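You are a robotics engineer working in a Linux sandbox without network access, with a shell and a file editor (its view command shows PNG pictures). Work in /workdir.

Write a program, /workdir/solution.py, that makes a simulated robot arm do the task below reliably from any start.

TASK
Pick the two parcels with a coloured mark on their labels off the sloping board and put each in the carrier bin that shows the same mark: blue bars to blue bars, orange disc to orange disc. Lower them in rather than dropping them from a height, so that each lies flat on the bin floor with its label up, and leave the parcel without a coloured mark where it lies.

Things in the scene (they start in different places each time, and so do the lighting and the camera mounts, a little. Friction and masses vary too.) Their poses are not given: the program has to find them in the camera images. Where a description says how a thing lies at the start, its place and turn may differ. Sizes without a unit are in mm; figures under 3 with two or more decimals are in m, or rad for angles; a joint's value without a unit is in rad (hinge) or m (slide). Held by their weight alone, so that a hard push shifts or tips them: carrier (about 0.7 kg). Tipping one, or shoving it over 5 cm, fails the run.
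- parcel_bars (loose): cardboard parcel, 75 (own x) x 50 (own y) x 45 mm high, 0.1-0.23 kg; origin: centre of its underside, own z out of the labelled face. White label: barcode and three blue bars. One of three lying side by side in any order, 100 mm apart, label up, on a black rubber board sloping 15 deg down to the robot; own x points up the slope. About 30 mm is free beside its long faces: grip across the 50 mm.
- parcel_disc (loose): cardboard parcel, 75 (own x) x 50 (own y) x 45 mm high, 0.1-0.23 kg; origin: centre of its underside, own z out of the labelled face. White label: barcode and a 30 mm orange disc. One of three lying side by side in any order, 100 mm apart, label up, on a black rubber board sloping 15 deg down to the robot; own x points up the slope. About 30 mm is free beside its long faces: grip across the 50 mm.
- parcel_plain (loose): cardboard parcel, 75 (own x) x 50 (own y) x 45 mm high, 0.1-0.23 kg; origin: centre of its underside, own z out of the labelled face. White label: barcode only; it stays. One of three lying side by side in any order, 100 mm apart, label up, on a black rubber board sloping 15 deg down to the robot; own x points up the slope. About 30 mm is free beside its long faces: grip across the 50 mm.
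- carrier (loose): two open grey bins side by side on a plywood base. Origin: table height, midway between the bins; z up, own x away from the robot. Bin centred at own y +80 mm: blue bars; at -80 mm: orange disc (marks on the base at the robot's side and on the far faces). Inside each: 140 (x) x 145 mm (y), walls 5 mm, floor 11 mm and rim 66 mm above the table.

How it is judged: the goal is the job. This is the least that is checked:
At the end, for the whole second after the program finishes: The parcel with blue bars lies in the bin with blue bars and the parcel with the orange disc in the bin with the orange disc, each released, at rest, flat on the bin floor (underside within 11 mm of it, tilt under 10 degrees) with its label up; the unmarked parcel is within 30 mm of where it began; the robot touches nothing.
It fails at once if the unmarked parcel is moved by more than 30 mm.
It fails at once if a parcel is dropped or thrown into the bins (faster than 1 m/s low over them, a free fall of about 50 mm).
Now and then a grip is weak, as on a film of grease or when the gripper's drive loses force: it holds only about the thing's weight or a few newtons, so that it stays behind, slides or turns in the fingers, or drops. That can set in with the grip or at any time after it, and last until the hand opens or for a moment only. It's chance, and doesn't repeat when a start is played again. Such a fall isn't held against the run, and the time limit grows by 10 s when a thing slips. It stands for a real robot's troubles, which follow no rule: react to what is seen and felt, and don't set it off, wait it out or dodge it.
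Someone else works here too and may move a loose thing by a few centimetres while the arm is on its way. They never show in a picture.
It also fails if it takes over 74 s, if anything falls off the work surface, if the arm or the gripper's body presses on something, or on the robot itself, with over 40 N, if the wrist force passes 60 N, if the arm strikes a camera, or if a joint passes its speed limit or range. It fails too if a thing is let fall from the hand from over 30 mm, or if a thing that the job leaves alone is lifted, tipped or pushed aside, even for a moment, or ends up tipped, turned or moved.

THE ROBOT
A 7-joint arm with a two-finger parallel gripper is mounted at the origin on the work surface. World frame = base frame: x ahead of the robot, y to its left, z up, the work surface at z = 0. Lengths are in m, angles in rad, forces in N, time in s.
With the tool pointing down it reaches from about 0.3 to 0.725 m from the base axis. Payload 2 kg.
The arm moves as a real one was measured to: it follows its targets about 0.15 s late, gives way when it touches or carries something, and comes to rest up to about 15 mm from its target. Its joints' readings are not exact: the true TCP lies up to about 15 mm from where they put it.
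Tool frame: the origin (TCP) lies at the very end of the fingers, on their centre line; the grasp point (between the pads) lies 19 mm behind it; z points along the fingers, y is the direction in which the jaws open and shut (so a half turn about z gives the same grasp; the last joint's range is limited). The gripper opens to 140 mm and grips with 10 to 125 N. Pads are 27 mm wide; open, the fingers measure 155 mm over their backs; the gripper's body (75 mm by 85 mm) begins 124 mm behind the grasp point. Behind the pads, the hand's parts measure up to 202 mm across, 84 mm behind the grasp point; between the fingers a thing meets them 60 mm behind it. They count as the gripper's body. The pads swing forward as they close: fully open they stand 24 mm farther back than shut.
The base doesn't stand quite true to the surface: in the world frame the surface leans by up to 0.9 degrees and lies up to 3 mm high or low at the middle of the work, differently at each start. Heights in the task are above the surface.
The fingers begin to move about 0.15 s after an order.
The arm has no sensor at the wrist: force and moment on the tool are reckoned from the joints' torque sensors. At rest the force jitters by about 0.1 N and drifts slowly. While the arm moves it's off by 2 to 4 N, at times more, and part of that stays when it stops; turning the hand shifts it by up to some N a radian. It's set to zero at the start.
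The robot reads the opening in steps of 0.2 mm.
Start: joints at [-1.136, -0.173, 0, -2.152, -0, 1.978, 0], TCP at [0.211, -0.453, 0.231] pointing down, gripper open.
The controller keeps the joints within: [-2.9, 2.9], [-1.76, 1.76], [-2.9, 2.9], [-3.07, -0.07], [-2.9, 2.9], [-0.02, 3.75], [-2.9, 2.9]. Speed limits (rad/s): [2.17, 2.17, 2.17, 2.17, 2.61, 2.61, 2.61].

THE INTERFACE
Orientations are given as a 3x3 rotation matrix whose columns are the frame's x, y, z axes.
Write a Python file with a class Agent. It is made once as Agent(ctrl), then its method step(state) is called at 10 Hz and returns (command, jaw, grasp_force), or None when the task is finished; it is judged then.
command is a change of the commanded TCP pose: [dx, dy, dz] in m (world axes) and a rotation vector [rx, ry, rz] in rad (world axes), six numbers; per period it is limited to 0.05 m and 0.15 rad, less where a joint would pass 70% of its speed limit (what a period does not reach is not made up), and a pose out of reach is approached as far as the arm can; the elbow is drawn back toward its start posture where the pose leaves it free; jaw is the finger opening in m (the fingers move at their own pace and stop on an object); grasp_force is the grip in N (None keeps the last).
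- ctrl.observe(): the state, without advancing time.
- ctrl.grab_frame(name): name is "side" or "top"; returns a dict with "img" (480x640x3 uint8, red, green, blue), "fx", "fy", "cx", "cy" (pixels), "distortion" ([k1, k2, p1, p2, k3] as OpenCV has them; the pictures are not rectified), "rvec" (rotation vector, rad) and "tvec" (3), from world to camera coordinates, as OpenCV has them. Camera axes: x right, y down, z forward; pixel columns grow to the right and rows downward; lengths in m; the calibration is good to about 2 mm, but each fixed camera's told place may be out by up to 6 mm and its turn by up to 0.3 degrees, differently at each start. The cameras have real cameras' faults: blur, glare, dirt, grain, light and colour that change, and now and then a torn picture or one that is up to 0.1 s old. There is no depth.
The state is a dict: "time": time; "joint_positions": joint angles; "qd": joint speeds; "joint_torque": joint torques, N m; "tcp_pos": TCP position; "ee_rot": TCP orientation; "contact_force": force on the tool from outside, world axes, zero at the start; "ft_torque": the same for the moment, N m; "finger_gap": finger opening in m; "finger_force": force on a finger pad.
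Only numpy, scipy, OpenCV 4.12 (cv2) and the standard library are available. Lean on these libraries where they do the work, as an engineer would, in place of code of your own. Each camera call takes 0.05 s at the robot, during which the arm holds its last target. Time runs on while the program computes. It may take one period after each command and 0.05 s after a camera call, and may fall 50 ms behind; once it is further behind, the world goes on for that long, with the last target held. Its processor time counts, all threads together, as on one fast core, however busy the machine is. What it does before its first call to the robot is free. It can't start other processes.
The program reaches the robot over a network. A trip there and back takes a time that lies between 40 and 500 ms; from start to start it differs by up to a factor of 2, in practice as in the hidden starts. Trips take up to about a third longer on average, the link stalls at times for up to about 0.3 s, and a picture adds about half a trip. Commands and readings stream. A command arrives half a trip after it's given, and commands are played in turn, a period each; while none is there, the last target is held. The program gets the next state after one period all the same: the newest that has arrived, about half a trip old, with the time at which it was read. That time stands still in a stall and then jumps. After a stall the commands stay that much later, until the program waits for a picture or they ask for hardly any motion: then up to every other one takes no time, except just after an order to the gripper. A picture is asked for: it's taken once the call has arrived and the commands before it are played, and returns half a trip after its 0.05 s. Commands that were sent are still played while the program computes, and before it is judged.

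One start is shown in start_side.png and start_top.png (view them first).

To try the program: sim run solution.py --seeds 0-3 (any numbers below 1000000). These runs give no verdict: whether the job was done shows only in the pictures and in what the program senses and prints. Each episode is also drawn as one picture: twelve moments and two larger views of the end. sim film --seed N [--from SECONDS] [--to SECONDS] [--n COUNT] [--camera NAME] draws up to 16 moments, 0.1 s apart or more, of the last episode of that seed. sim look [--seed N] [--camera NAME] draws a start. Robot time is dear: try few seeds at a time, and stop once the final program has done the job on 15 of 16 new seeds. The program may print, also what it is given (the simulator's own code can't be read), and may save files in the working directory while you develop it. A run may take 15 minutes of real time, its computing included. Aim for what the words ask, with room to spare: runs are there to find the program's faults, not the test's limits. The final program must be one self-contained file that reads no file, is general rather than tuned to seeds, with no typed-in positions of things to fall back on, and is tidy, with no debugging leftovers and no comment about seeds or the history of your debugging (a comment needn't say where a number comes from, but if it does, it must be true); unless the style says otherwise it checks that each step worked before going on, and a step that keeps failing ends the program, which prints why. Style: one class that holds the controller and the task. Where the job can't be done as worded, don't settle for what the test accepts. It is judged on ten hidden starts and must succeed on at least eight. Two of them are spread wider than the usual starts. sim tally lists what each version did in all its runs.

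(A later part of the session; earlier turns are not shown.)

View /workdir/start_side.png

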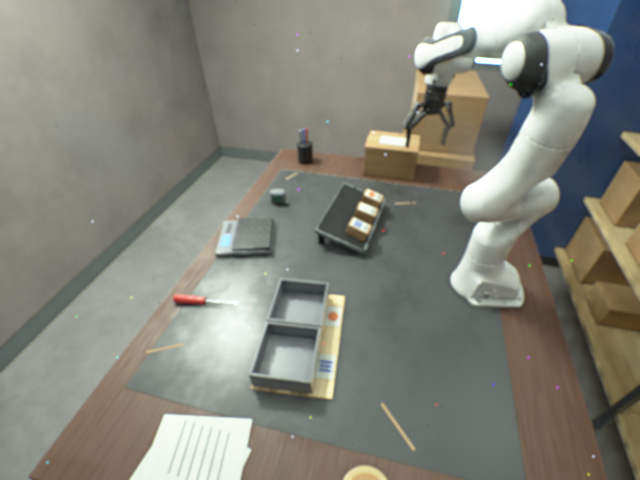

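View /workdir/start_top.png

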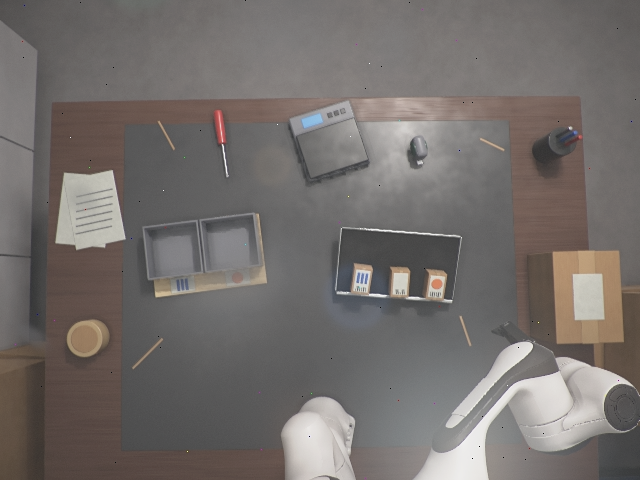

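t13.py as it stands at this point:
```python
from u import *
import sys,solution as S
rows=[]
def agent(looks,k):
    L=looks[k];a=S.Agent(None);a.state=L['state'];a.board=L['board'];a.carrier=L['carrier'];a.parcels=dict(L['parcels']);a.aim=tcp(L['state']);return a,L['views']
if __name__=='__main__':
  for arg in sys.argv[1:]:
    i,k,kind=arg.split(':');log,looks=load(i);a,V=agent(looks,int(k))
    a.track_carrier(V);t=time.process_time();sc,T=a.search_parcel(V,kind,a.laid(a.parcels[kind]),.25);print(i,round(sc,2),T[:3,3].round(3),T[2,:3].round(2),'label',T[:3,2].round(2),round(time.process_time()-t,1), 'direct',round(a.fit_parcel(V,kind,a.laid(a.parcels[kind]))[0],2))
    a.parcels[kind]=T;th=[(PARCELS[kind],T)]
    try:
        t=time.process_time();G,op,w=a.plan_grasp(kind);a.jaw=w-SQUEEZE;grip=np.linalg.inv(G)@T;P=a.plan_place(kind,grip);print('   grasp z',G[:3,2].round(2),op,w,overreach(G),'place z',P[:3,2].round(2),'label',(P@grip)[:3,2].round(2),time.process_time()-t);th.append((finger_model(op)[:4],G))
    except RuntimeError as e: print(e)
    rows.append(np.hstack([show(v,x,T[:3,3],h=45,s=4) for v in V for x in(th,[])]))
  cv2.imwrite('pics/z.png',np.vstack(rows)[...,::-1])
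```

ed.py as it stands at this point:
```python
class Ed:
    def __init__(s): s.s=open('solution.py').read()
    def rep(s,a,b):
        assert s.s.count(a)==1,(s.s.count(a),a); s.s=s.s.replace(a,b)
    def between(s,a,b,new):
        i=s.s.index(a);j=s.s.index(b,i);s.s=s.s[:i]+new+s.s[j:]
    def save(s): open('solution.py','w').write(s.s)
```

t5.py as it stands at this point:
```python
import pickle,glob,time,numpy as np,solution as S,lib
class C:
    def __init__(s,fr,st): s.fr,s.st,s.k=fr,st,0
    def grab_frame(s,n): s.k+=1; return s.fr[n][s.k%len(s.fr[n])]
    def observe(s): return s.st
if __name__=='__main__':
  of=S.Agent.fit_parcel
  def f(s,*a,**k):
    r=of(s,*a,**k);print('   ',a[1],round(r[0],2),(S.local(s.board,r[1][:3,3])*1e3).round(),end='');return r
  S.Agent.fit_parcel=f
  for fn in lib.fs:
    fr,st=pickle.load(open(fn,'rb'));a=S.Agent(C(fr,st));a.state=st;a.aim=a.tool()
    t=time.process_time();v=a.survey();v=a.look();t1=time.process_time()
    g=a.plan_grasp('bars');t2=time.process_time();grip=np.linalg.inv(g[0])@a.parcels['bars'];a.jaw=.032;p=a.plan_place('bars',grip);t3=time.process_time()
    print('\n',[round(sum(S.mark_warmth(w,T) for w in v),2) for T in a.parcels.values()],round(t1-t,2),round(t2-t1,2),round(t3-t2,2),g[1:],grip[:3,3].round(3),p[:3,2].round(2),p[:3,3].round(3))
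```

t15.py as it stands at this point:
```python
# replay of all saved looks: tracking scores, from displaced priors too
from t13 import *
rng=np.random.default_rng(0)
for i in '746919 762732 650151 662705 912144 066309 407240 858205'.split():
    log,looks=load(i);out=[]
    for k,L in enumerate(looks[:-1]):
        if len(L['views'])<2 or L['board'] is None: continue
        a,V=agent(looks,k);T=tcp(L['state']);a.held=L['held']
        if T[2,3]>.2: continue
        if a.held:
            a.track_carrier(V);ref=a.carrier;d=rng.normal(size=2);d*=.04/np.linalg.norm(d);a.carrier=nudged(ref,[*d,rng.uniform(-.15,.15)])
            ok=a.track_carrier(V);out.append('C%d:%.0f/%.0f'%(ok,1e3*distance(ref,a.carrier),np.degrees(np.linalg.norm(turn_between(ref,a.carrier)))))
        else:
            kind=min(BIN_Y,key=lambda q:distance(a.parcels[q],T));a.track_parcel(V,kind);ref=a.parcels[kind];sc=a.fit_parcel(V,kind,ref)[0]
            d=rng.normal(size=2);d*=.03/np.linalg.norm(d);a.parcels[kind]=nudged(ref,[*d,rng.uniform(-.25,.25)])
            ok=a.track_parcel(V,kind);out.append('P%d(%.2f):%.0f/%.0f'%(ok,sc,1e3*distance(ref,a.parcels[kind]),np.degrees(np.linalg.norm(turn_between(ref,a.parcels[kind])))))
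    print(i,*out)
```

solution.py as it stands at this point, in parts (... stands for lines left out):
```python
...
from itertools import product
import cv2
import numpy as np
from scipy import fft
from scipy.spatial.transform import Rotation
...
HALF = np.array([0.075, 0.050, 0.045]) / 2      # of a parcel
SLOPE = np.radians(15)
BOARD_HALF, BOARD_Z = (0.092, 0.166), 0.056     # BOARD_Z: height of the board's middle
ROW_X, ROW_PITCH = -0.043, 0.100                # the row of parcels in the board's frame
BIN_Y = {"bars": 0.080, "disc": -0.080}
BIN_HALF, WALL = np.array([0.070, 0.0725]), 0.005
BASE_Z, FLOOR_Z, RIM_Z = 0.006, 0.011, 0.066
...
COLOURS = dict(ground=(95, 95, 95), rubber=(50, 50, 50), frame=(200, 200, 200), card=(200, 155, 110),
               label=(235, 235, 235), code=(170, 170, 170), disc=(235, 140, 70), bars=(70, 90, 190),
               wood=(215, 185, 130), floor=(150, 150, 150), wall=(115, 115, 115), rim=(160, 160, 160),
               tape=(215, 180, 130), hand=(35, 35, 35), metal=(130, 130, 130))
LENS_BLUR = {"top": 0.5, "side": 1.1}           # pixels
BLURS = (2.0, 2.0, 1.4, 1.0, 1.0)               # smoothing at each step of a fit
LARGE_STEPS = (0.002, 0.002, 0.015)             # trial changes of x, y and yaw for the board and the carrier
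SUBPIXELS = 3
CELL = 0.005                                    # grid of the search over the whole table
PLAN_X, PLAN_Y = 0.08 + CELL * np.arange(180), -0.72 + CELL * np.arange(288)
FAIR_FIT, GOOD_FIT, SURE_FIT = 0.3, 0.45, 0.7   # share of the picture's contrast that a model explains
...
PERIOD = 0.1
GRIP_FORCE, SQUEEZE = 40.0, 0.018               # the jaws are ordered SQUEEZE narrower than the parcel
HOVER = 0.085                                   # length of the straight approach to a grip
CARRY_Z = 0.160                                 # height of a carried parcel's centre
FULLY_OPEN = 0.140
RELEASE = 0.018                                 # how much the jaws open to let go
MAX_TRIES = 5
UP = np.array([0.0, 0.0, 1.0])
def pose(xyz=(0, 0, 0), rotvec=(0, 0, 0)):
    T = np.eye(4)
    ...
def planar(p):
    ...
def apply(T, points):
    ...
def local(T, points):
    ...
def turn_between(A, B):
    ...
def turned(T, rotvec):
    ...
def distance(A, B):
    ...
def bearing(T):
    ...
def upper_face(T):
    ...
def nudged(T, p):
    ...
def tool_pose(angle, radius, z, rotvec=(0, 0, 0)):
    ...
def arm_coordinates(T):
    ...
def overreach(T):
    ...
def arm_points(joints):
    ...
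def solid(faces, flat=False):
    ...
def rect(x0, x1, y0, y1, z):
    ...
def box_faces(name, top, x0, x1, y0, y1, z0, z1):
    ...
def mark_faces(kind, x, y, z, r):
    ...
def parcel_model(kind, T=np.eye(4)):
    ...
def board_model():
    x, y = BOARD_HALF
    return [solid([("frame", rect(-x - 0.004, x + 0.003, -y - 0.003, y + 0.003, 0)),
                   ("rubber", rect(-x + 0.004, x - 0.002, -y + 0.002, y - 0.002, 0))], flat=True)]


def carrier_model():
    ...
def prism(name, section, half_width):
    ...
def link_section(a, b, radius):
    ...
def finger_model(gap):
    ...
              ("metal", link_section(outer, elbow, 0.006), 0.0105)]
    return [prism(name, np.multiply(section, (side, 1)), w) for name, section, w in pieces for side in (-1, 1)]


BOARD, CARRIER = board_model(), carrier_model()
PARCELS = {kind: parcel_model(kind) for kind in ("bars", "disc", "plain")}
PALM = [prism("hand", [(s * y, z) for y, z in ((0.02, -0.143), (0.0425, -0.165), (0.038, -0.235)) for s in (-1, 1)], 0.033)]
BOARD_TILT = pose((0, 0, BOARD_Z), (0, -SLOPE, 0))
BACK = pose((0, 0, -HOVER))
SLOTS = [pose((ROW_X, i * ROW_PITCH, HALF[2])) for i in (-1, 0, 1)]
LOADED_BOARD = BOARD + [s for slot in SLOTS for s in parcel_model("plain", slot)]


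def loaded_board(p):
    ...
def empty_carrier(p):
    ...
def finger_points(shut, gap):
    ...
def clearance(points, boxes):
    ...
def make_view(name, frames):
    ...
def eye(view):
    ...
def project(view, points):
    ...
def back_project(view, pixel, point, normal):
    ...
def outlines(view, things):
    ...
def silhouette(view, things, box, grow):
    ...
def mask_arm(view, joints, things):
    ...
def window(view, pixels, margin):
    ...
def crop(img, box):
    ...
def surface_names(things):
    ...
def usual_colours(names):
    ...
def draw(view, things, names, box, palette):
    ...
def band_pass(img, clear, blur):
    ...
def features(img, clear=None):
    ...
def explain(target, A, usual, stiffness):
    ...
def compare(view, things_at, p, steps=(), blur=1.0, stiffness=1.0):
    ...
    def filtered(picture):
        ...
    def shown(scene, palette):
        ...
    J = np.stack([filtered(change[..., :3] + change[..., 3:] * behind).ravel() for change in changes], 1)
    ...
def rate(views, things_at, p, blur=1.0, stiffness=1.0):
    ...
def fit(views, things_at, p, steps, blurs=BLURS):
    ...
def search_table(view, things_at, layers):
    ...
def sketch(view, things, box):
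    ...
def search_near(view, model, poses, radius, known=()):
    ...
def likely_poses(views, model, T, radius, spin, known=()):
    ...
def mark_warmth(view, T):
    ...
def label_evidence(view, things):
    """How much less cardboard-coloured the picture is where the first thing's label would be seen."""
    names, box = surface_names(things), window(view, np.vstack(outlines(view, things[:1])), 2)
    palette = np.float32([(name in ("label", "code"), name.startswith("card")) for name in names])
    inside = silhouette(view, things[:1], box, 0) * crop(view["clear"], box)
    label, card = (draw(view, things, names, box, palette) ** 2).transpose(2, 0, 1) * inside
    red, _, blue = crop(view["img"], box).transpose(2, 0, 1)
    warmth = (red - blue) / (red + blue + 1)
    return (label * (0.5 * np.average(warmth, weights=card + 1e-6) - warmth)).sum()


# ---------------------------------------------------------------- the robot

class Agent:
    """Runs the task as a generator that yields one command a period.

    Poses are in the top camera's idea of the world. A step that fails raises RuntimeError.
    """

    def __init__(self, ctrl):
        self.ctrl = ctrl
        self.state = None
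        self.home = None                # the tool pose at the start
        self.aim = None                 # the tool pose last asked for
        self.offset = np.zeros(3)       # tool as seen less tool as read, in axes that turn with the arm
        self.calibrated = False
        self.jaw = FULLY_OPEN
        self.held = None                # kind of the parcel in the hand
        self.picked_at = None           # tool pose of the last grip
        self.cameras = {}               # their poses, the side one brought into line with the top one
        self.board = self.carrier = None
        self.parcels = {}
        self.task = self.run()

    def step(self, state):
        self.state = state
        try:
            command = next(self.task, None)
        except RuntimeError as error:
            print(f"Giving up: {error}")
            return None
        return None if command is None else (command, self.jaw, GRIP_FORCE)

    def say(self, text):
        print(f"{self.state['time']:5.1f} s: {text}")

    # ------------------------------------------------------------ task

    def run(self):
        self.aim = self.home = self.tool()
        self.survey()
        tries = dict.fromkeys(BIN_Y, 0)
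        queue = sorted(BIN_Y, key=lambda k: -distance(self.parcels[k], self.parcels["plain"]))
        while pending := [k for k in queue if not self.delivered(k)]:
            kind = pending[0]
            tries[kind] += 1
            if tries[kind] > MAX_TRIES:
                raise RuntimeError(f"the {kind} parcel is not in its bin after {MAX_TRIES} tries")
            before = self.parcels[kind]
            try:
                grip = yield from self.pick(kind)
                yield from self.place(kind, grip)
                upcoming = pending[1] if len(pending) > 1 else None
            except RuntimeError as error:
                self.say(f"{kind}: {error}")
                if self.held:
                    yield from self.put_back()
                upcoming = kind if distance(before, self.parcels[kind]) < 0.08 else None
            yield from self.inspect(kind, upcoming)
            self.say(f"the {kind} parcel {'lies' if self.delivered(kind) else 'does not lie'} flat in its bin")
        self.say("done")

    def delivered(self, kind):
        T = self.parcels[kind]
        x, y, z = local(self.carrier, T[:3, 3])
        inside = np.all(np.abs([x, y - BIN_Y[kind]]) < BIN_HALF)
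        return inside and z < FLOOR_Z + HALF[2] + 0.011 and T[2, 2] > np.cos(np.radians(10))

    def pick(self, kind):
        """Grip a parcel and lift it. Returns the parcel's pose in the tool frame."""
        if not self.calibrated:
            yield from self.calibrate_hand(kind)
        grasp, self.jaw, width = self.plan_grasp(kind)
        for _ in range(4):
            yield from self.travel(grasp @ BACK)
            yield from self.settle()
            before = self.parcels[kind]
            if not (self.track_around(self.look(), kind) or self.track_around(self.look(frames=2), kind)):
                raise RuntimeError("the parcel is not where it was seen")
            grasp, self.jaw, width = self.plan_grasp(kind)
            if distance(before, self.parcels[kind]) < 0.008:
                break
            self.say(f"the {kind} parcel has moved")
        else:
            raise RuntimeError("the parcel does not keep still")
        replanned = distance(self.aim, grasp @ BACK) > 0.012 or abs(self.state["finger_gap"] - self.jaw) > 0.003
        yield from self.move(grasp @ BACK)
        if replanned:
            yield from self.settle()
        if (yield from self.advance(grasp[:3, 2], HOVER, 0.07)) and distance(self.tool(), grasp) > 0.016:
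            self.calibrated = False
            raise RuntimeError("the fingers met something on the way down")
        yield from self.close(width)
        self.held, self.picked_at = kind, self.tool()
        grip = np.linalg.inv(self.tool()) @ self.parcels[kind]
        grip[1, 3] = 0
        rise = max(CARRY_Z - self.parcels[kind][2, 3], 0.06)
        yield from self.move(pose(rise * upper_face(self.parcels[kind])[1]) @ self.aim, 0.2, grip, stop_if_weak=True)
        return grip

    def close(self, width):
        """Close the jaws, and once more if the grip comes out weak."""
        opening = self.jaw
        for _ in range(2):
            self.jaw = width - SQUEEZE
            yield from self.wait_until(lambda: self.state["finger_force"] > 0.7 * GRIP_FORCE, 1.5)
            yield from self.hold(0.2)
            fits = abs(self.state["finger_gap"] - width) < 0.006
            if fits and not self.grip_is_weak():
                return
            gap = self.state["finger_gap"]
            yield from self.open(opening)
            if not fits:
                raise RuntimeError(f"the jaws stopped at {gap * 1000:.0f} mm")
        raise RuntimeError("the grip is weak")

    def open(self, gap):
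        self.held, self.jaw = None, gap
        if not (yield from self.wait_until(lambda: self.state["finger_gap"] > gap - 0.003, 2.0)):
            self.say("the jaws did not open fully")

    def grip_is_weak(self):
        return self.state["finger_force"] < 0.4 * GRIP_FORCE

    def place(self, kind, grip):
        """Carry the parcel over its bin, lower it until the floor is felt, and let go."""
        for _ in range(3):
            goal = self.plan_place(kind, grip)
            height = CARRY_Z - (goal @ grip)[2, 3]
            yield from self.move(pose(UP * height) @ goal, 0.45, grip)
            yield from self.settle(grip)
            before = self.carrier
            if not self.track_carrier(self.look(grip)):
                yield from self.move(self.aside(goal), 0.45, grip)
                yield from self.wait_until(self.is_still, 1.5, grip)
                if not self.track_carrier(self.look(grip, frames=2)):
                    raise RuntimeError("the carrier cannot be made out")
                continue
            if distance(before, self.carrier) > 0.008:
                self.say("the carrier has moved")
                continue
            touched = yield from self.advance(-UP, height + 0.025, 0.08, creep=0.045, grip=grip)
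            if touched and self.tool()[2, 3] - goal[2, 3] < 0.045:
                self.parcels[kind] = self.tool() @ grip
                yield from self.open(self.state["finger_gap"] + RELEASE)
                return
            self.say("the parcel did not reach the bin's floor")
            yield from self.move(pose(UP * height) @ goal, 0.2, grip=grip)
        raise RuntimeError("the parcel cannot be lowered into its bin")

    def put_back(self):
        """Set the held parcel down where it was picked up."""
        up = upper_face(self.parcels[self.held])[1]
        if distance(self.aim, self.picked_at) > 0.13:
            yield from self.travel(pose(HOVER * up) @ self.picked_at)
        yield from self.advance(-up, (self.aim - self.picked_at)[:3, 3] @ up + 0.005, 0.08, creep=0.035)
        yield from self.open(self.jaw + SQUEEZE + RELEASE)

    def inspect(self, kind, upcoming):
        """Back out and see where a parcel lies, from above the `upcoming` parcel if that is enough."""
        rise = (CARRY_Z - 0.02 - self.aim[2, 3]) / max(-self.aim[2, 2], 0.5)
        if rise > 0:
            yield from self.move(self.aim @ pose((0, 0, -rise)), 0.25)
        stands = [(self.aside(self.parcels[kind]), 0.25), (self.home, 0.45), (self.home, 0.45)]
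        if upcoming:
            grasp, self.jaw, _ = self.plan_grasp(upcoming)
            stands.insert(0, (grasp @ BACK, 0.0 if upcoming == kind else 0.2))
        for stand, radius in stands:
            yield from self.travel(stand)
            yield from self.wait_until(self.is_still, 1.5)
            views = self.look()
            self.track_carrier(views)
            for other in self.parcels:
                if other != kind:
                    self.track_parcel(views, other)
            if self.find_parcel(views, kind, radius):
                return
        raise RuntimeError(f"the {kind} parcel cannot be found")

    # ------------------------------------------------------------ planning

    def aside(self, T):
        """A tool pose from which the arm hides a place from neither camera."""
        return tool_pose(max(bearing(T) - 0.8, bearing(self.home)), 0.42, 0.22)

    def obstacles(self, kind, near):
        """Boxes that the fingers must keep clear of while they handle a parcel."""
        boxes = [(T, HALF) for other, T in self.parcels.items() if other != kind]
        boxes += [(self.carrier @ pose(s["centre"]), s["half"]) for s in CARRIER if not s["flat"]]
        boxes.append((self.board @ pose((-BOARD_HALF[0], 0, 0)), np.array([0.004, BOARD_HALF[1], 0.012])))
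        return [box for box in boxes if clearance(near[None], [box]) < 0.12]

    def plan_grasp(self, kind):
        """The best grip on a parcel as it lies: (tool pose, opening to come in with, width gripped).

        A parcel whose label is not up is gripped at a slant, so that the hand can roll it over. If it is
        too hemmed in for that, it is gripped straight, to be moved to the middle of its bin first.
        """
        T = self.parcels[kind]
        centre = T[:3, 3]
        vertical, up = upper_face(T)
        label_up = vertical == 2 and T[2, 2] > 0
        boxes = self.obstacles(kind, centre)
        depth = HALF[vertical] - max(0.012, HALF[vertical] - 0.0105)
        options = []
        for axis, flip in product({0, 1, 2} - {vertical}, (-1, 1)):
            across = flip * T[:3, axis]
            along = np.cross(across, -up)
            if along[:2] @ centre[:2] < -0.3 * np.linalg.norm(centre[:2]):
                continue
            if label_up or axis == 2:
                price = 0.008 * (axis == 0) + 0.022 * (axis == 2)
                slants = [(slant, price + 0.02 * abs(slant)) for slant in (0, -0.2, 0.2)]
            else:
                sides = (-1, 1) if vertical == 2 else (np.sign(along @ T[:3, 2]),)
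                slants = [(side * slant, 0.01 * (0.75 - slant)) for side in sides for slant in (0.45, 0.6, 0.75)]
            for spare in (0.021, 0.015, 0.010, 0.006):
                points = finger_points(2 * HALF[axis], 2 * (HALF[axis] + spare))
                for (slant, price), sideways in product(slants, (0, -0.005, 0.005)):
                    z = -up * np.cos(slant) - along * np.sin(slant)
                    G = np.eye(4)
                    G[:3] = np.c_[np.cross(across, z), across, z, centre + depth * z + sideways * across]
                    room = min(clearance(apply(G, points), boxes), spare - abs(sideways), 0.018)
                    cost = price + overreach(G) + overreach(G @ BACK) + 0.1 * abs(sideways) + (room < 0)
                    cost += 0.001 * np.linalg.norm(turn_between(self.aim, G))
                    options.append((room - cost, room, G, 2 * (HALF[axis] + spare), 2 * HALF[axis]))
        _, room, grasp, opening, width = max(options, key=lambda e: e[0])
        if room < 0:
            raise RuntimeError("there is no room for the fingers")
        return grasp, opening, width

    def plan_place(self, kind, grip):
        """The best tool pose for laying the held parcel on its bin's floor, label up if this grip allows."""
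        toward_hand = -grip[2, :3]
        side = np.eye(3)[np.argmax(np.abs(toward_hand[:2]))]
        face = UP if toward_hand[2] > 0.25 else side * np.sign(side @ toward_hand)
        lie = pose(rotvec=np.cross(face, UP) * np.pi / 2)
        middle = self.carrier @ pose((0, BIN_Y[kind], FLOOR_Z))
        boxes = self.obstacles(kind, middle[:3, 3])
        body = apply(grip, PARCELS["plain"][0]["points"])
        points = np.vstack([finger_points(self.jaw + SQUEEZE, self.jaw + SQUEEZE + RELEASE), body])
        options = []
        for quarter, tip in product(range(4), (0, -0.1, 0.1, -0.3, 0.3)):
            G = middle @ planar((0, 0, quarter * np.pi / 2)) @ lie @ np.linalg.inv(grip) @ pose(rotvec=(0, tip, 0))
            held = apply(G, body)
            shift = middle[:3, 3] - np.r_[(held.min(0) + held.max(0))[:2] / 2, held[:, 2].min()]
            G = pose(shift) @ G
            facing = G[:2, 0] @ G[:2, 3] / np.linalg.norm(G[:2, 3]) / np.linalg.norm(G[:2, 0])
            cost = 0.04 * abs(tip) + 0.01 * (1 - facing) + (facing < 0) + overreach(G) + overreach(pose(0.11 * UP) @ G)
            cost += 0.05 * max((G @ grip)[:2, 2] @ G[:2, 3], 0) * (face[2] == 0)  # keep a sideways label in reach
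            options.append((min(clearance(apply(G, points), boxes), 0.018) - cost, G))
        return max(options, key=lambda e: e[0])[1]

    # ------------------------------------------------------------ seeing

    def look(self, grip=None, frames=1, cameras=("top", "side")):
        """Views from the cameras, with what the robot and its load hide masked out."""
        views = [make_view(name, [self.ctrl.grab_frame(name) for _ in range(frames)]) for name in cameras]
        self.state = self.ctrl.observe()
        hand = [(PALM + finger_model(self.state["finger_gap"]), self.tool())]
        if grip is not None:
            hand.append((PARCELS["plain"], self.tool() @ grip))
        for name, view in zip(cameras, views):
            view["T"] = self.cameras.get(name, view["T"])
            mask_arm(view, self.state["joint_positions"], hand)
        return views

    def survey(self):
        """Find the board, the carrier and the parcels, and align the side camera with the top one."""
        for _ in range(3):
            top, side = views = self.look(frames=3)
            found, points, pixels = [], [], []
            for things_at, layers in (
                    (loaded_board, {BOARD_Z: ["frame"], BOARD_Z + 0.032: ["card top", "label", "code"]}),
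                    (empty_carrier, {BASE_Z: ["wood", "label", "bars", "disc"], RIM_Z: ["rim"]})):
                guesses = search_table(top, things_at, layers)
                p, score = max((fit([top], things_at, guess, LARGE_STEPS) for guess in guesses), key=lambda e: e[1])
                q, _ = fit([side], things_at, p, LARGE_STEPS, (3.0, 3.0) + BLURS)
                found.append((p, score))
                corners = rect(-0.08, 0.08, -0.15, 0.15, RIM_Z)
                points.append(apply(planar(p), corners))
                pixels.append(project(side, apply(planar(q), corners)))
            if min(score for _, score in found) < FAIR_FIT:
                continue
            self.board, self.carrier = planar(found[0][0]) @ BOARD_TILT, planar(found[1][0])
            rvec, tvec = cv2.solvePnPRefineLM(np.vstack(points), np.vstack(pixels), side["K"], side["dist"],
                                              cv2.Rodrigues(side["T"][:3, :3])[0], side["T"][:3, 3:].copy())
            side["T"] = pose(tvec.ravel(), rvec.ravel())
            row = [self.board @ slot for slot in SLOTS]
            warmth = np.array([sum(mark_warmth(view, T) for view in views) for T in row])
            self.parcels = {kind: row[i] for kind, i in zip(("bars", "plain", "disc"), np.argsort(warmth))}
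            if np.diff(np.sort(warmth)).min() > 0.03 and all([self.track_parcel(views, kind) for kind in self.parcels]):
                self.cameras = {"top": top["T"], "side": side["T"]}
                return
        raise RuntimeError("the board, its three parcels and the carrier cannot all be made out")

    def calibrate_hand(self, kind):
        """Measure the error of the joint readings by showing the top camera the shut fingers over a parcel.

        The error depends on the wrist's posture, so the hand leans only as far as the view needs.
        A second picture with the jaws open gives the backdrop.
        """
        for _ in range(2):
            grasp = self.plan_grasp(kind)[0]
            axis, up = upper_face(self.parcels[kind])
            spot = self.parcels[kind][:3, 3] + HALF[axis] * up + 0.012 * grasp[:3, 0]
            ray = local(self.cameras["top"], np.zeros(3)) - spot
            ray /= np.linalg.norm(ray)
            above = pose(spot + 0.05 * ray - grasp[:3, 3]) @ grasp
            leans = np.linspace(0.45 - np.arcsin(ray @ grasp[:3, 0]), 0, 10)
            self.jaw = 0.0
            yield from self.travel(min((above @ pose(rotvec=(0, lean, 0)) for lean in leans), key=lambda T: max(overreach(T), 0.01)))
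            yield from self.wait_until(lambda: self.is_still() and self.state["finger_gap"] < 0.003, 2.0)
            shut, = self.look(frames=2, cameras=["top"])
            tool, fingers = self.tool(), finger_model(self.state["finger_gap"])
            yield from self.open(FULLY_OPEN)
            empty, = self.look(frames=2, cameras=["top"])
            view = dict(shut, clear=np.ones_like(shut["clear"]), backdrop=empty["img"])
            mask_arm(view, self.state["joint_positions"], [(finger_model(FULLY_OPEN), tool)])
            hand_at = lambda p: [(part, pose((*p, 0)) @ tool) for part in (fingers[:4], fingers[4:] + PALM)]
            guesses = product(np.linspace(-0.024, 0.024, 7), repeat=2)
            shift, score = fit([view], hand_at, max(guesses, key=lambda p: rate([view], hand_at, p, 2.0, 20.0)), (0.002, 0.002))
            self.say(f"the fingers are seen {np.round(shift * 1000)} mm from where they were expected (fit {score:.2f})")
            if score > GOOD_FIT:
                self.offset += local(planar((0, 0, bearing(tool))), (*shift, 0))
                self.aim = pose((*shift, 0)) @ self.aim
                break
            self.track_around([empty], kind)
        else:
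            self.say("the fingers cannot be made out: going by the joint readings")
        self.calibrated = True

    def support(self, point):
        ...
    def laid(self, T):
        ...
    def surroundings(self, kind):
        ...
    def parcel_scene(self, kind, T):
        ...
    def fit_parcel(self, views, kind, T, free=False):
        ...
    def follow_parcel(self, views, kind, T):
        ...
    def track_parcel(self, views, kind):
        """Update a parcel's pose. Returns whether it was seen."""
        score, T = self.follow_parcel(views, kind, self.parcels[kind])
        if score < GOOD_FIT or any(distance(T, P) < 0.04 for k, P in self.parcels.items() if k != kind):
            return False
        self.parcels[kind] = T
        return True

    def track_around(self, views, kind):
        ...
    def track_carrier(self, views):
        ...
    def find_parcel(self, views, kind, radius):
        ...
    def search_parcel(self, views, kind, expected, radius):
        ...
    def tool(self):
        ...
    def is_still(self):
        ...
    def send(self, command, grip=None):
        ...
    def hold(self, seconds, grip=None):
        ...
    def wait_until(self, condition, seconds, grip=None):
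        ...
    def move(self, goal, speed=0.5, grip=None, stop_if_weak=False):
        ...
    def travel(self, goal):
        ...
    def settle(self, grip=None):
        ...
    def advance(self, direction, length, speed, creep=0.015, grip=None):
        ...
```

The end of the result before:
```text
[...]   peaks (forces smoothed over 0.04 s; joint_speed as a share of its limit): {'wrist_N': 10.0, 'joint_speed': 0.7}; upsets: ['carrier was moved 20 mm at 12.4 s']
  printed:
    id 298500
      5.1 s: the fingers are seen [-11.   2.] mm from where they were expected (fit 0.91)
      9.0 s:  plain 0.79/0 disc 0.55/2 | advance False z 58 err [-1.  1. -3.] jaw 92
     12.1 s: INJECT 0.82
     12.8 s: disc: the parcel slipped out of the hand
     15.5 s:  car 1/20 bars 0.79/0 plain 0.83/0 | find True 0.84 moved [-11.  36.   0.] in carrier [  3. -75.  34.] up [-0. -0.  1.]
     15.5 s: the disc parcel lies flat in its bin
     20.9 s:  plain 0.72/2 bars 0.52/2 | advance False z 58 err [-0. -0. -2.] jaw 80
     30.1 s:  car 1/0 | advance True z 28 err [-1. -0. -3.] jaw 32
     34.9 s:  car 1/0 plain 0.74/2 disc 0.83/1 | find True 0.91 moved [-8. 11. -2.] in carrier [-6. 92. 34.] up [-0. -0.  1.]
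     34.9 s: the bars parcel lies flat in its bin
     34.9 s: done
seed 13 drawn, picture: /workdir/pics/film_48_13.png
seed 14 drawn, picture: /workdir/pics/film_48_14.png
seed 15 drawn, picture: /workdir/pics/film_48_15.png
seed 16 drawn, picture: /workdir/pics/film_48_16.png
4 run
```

```bash
cd /workdir; sim film --seed 15 --from 36 --to 43.6 --n 4 --camera side; cat > t16.py <<'E'
from t13 import *
import solution
log,looks=load('166367');k=[i for i,L in enumerate(looks) if 20<L['state']['time']<23][-1];a,V=agent(looks,k)
G,op,w=a.plan_grasp('bars');a.jaw=w-SQUEEZE;grip=np.linalg.inv(G)@a.parcels['bars'];P=a.plan_place('bars',grip)
print('grasp',G[:3,2].round(2),'place',P[:3,2].round(2),P[:3,1].round(2),'label',(P@grip)[:3,2].round(2),'room',clearance(apply(P,finger_points(w,w+RELEASE)),a.obstacles('bars',P[:3,3])))
E
python3 t16.py
python3 - <<'E'
from ed import Ed
e=Ed()
e.rep("(0, -0.1, 0.1, -0.3, 0.3)","(0, -0.1, 0.1, -0.3, 0.3, -0.5, 0.5)")
e.rep("cost = 0.04 * abs(tip) + 0.01 * (1 - facing)","cost = 0.015 * abs(tip) + 0.004 * (1 - facing)")
e.rep('''label up if this grip allows."""''','''label up if this grip allows.

        The parcel is left tipped, to settle when let go, only if reach or the bin's walls call for it.
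        """''')
e.save()
E
python3 t16.py; python3 t5.py | grep float | cut -c110-200
```

```text
picture: /workdir/pics/part_0_15.png
grasp [-0.12  0.67 -0.73] place [ 0.66  0.06 -0.75] [ 0.09 -1.   -0.  ] label [0.1  0.01 1.  ] room 0.004899999999999854
grasp [-0.12  0.67 -0.73] place [ 0.31  0.03 -0.95] [ 0.09 -1.   -0.  ] label [0.48 0.04 0.88] room 0.01439956218679564
 [-0.     0.    -0.011] [ 0. -0. -1.] [ 0.595 -0.183  0.023]
 [ 0.     0.    -0.011] [ 0. -0. -1.] [0.591 0.384 0.023]
 [ 0.    0.   -0.01] [-0.  0. -1.] [ 0.661 -0.158  0.023]
 [ 0.     0.    -0.011] [ 0. -0. -1.] [ 0.491 -0.188  0.023]
[ 0.     0.005 -0.01 ] [ 0. -0. -1.] [0.594 0.407 0.023]
[ 0.    0.   -0.01] [-0.  0. -1.] [0.528 0.305 0.023]
[ 0.     0.    -0.011] [ 0. -0. -1.] [ 0.584 -0.187  0.023]
 [ 0.    -0.005 -0.011] [ 0. -0. -1.] [ 0.541 -0.198  0.023]
 [ 0.     0.    -0.011] [ 0.  0. -1.] [0.632 0.386 0.023]
 [ 0.    -0.005 -0.01 ] [ 0.  0. -1.] [0.595 0.337 0.023]
 [ 0.     0.    -0.011] [ 0.  0. -1.] [ 0.455 -0.202  0.023]
 [ 0.    -0.005 -0.01 ] [ 0. -0. -1.] [ 0.573 -0.189  0.023]
```

View /workdir/pics/part_0_15.png

```bash
cd /workdir; cat > t17.py <<'E'
from t13 import *
rows=[]
for i,t,kind in(('298500',9,'disc'),('298500',20.9,'bars'),('182446',30,'plain')):
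    log,looks=load(i);k=[j for j,L in enumerate(looks) if L['state']['time']<t][-1];a,V=agent(looks,k)
    sc,T=a.fit_parcel(V,kind,a.parcels[kind]);print(sc,[np.round(compare(v,a.parcel_scene(kind,T),()),2) for v in V])
    rows.append(np.hstack([show(v,x,T[:3,3],h=35,s=5) for v in V for x in([(PARCELS[kind],T)],[])]))
cv2.imwrite('pics/z.png',np.vstack(rows)[...,::-1])
E
python3 t17.py
```

View /workdir/pics/z.png

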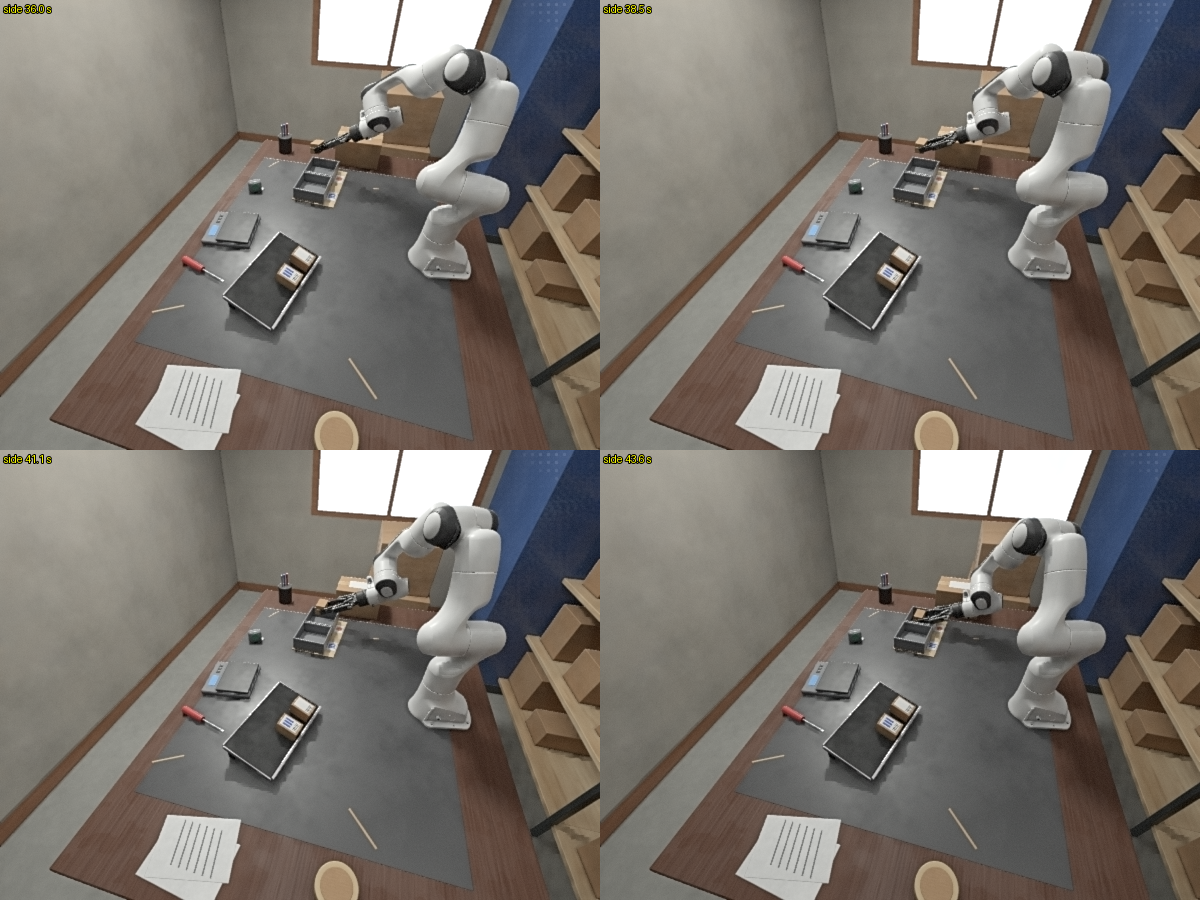

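```text
0.5519043968899406 [array([0.94, 0.27]), array([0.51, 0.87])]
0.5324629504254196 [array([-1.,  0.]), array([0.53, 0.87])]
0.5641734610718545 [array([0.12, 0.33]), array([0.71, 0.57])]
```

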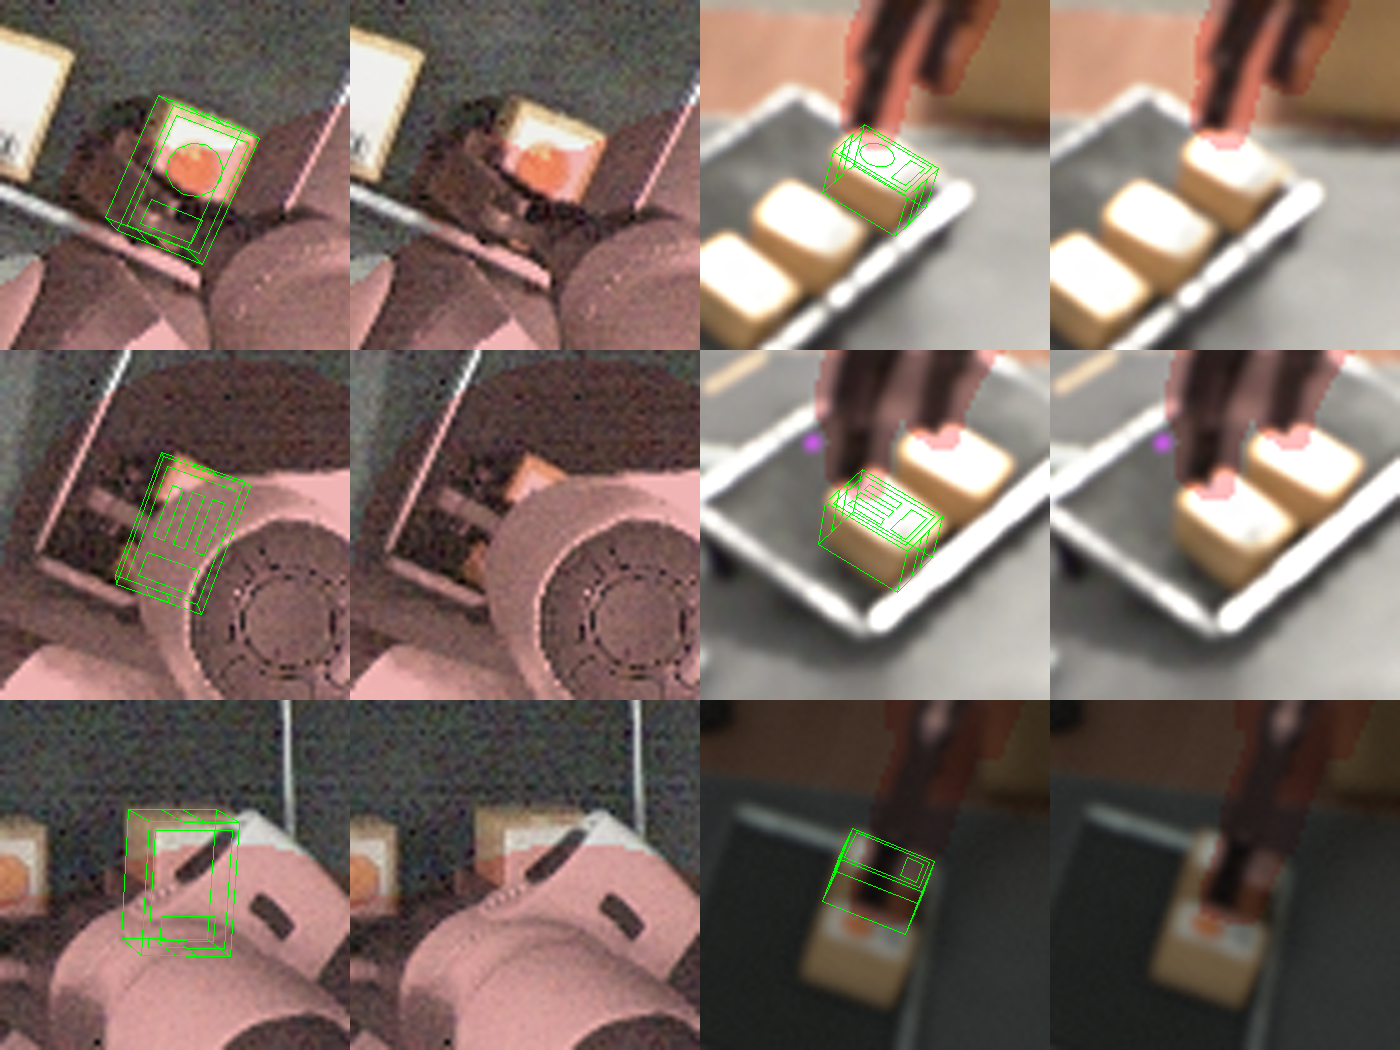

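```bash
cd /workdir; export OPENBLAS_NUM_THREADS=1; python3 - <<'E'
from ed import Ed
e=Ed()
e.rep('''    return [solid([("frame", rect(-x - 0.004, x + 0.003, -y - 0.003, y + 0.003, 0)),
                   ("rubber", rect(-x + 0.004, x - 0.002, -y + 0.002, y - 0.002, 0))], flat=True)]''',
'''    frame = box_faces("frame", "frame", -x, x + 0.003, -y - 0.003, y + 0.003, -0.008, 0)
    lip = box_faces("frame lip", "frame lip", -x - 0.004, -x + 0.004, -y, y, -0.008, 0.006)
    return [solid(frame + [("rubber", rect(-x, x - 0.002, -y + 0.002, y - 0.002, 0))] + lip, flat=True)]''')
e.rep('{BOARD_Z: ["frame"],','{BOARD_Z: ["frame", "frame lip"],')
e.rep("BOARD_TILT = pose","WRIST_LUG = [solid([(name, apply(planar((0, 0, np.pi / 4)), polygon))\n                    for name, polygon in box_faces(\"hand\", \"hand\", 0, 0.1, -0.038, 0.038, -0.30, -0.245)])]\nBOARD_TILT = pose")
e.rep('[(PALM + finger_model(self','[(WRIST_LUG + PALM + finger_model(self')
e.rep("[(finger_model(FULLY_OPEN), tool)]","[(WRIST_LUG + finger_model(FULLY_OPEN), tool)]")
e.rep('''        if score < GOOD_FIT or any(distance''','''        needed = FAIR_FIT if distance(T, self.parcels[kind]) < 0.005 else GOOD_FIT
        if score < needed or any(distance''')
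e.between("        toward_hand = -grip","    # ------------------------------------------------------------ seeing",'''        toward_hand = -grip[2, :3]
        side = np.eye(3)[np.argmax(np.abs(toward_hand[:2]))]
        faces = [face for face in (UP, side, -side) if face @ toward_hand > 0.25]
        middle = self.carrier @ pose((0, BIN_Y[kind], FLOOR_Z))
        boxes = self.obstacles(kind, middle[:3, 3])
        body = apply(grip, PARCELS["plain"][0]["points"])
        points = np.vstack([finger_points(self.jaw + SQUEEZE, self.jaw + SQUEEZE + RELEASE), body])
        options = []
        for face, quarter, tip in product(faces, range(4), (0, -0.1, 0.1, -0.3, 0.3, -0.5, 0.5)):
            lie = middle @ planar((0, 0, quarter * np.pi / 2)) @ pose(rotvec=np.cross(face, UP) * np.pi / 2)
            G = lie @ np.linalg.inv(grip) @ pose(rotvec=(0, tip, 0))
            held = apply(G, body)
            G = pose(middle[:3, 3] - np.r_[(held.min(0) + held.max(0))[:2] / 2, held[:, 2].min()]) @ G
            room = min(clearance(apply(G, points), boxes), 0.018)
            spin = abs(arm_coordinates(G)[5])
            cost = 0.015 * abs(tip) + 0.003 * spin + (spin > 1.9) + (room < 0.005)
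            cost += overreach(G) + overreach(pose(0.11 * UP) @ G)
            if face[2] == 0:  # it will need another roll, for which the label must not face away
                cost += 0.05 + 0.05 * max(lie[:2, 2] @ G[:2, 3], 0)
            options.append((room - cost, room, G))
        _, room, goal = max(options, key=lambda e: e[0])
        if room < 0.005:
            raise RuntimeError("there is no room for the hand in the bin")
        return goal

''')
e.save()
E
python3 t17.py; python3 t16.py; python3 t13.py 955719:4:bars 069955:4:disc 059861:4:bars 204912:4:disc; python3 t15.py;  python3 t5.py | cut -c1-200
```

```text
0.6299058945819583 [array([0.95, 0.27]), array([0.6 , 0.89])]
0.6887289073391878 [array([-1.,  0.]), array([0.69, 0.87])]
0.5484242243030166 [array([0.12, 0.32]), array([0.69, 0.57])]
grasp [-0.12  0.67 -0.73] place [ 0.31  0.03 -0.95] [ 0.09 -1.   -0.  ] label [0.48 0.04 0.88] room 0.01439956218679564
955719 0.75 [0.559 0.271 0.036] [-0. -1. -0.] label [-0.77 -0.64 -0.  ] 1.1 direct 0.12
   grasp z [ 0.  0. -1.] 0.056999999999999995 0.045 0.0 place z [-0. -0. -1.] label [-0.21 -0.98  0.  ] 0.12396438599999993
069955 0.79 [ 0.642 -0.377  0.038] [-1.  0. -0.] label [ 0.81 -0.59 -0.  ] 0.9 direct -0.11
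   grasp z [-0.  0. -1.] 0.056999999999999995 0.045 0.0 place z [-0.  0. -1.] label [-1.    0.06  0.  ] 0.11432438300000047
059861 0.89 [ 0.66  -0.027  0.022] [0. 0. 1.] label [0. 0. 1.] 0.7 direct 0.19
   grasp z [-0.  0. -1.] 0.092 0.05 0.0 place z [ 0.  0. -1.] label [0. 0. 1.] 0.0696492150000001
746919 P1(0.84):0/1 C1:0/0 P1(0.78):0/0 P1(0.78):0/0 C1:0/0
762732 P1(0.79):0/0 C1:0/0 P1(0.88):0/0 P1(0.89):0/0 C1:0/0
650151 P1(0.86):0/0 C1:0/0 P1(0.89):0/0 P1(0.87):0/0 C1:0/0
662705 P1(0.88):0/0 C1:0/0 P1(0.86):0/1 P1(0.90):0/0 C1:0/0
912144 P1(0.68):0/0 C1:1/0 C1:1/0 P1(0.73):0/0 P1(0.64):0/0 C1:0/0
066309 P1(0.81):0/0 C1:0/0 C1:0/0 P1(0.86):0/0 P1(0.86):0/0 C1:0/0
407240 P1(0.80):0/0 C1:0/0 P1(0.85):0/0 P1(0.90):0/0 C1:0/0
858205 P1(0.71):1/1 C1:0/0 P1(0.81):0/0 P1(0.70):0/0 C1:0/0
    bars 0.9 [-43.   2.  22.]    plain 0.91 [-43. 103.  22.]    disc 0.87 [ -43. -102.   23.]
 [np.float32(-0.15), np.float32(0.01), np.float32(0.48)] 1.72 0.05 0.05 (np.float64(0.092), np.float64(0.05)) [ 0.     0.    -0.011] [ 0. -0. -1.] [ 0.595 -0.183  0.023]
    bars 0.85 [-43. 103.  23.]    plain 0.77 [ -43. -102.   23.]    disc 0.8 [-43.  -2.  22.]
 [np.float32(-0.22), np.float32(0.02), np.float32(0.48)] 1.67 0.04 0.04 (np.float64(0.092), np.float64(0.05)) [ 0.    0.   -0.01] [ 0.  0. -1.] [0.591 0.384 0.023]
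    bars 0.87 [-44.  -0.  23.]    plain 0.86 [ -44. -100.   22.]    disc 0.89 [-44. 101.  22.]
 [np.float32(-0.28), np.float32(0.02), np.float32(0.64)] 1.65 0.04 0.04 (np.float64(0.092), np.float64(0.05)) [-0.    0.   -0.01] [-0.  0. -1.] [ 0.661 -0.158  0.023]
    bars 0.87 [-43.   6.  23.]    plain 0.89 [-43. 104.  23.]    disc 0.88 [ -42. -104.   23.]
 [np.float32(-0.11), np.float32(0.12), np.float32(0.72)] 1.64 0.04 0.04 (np.float64(0.092), np.float64(0.05)) [-0.    0.   -0.01] [ 0. -0. -1.] [ 0.491 -0.188  0.023]
    bars 0.91 [-44.  98.  22.]    plain 0.9 [-44.   3.  22.]    disc 0.91 [-44. -97.  23.]
 [np.float32(-0.15), np.float32(0.1), np.float32(0.71)] 2.26 0.06 0.04 (np.float64(0.092), np.float64(0.05)) [-0.     0.005 -0.011] [-0.  0. -1.] [0.594 0.407 0.023]
    bars 0.54 [-43. -99.  22.]    bars 0.5 [-44. -95.  22.]    plain 0.71 [-44.   3.  22.]    disc 0.82 [-44.  99.  23.]    disc 0.82 [-44. 102.  22.]
 [np.float32(-0.16), np.float32(0.02), np.float32(0.35)] 1.81 0.04 0.04 (np.float64(0.092), np.float64(0.05)) [-0.     0.    -0.011] [ 0. -0. -1.] [0.528 0.305 0.023]
    bars 0.88 [-43.   4.  22.]    plain 0.91 [-42. -95.  22.]    disc 0.9 [-43.  95.  22.]
 [np.float32(-0.16), np.float32(0.07), np.float32(0.62)] 1.88 0.05 0.05 (np.float64(0.08), np.float64(0.05)) [-0.   -0.   -0.01] [-0.  0. -1.] [ 0.584 -0.187  0.023]
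    bars 0.82 [-43.   4.  22.]    plain 0.76 [-43. -99.  23.]    disc 0.79 [-43.  97.  22.]
 [np.float32(-0.16), np.float32(0.03), np.float32(0.51)] 1.81 0.07 0.06 (np.float64(0.092), np.float64(0.05)) [ 0.    -0.005 -0.01 ] [ 0. -0. -1.] [ 0.541 -0.198  0.023]
    bars 0.85 [-44.  97.  23.]    plain 0.78 [-44.  -0.  23.]    disc 0.79 [-44. -98.  22.]
 [np.float32(-0.23), np.float32(0.01), np.float32(0.53)] 1.85 0.08 0.05 (np.float64(0.092), np.float64(0.05)) [ 0.    0.   -0.01] [-0. -0. -1.] [0.632 0.386 0.023]
    bars 0.74 [-43.   6.  22.]    bars 0.74 [-43.   6.  22.]    plain 0.72 [ -44. -102.   23.]    disc 0.85 [-43. 100.  22.]
 [np.float32(-0.13), np.float32(0.02), np.float32(0.4)] 2.08 0.04 0.04 (np.float64(0.092), np.float64(0.05)) [ 0.    -0.005 -0.01 ] [ 0.  0. -1.] [0.595 0.337 0.023]
    bars 0.93 [-43.   2.  22.]    plain 0.93 [-43. 102.  22.]    disc 0.9 [ -42. -105.   23.]
 [np.float32(-0.18), np.float32(0.04), np.float32(0.49)] 1.7 0.04 0.04 (np.float64(0.092), np.float64(0.05)) [-0.     0.    -0.011] [ 0.  0. -1.] [ 0.455 -0.202  0.023]
    bars 0.85 [-44. -95.  22.]    bars 0.85 [-43. -95.  22.]    plain 0.86 [-43.  99.  23.]    disc 0.86 [-43.  -3.  23.]
 [np.float32(-0.09), np.float32(0.04), np.float32(0.34)] 1.86 0.06 0.04 (np.float64(0.092), np.float64(0.05)) [ 0.    -0.005 -0.01 ] [-0. -0. -1.] [ 0.573 -0.189  0.023]
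Traceback (most recent call last):
  File "/workdir/t13.py", line 8, in <module>
    i,k,kind=arg.split(':');log,looks=load(i);a,V=agent(looks,int(k))
                                      ~~~~^^^
  File "/workdir/u.py", line 4, in load
    log,looks=pickle.load(open(f'/workdir/data/r{i}.pkl','rb'))
                          ~~~~^^^^^^^^^^^^^^^^^^^^^^^^^^^^^^^^
FileNotFoundError: [Errno 2] No such file or directory: '/workdir/data/r204912.pkl'
```

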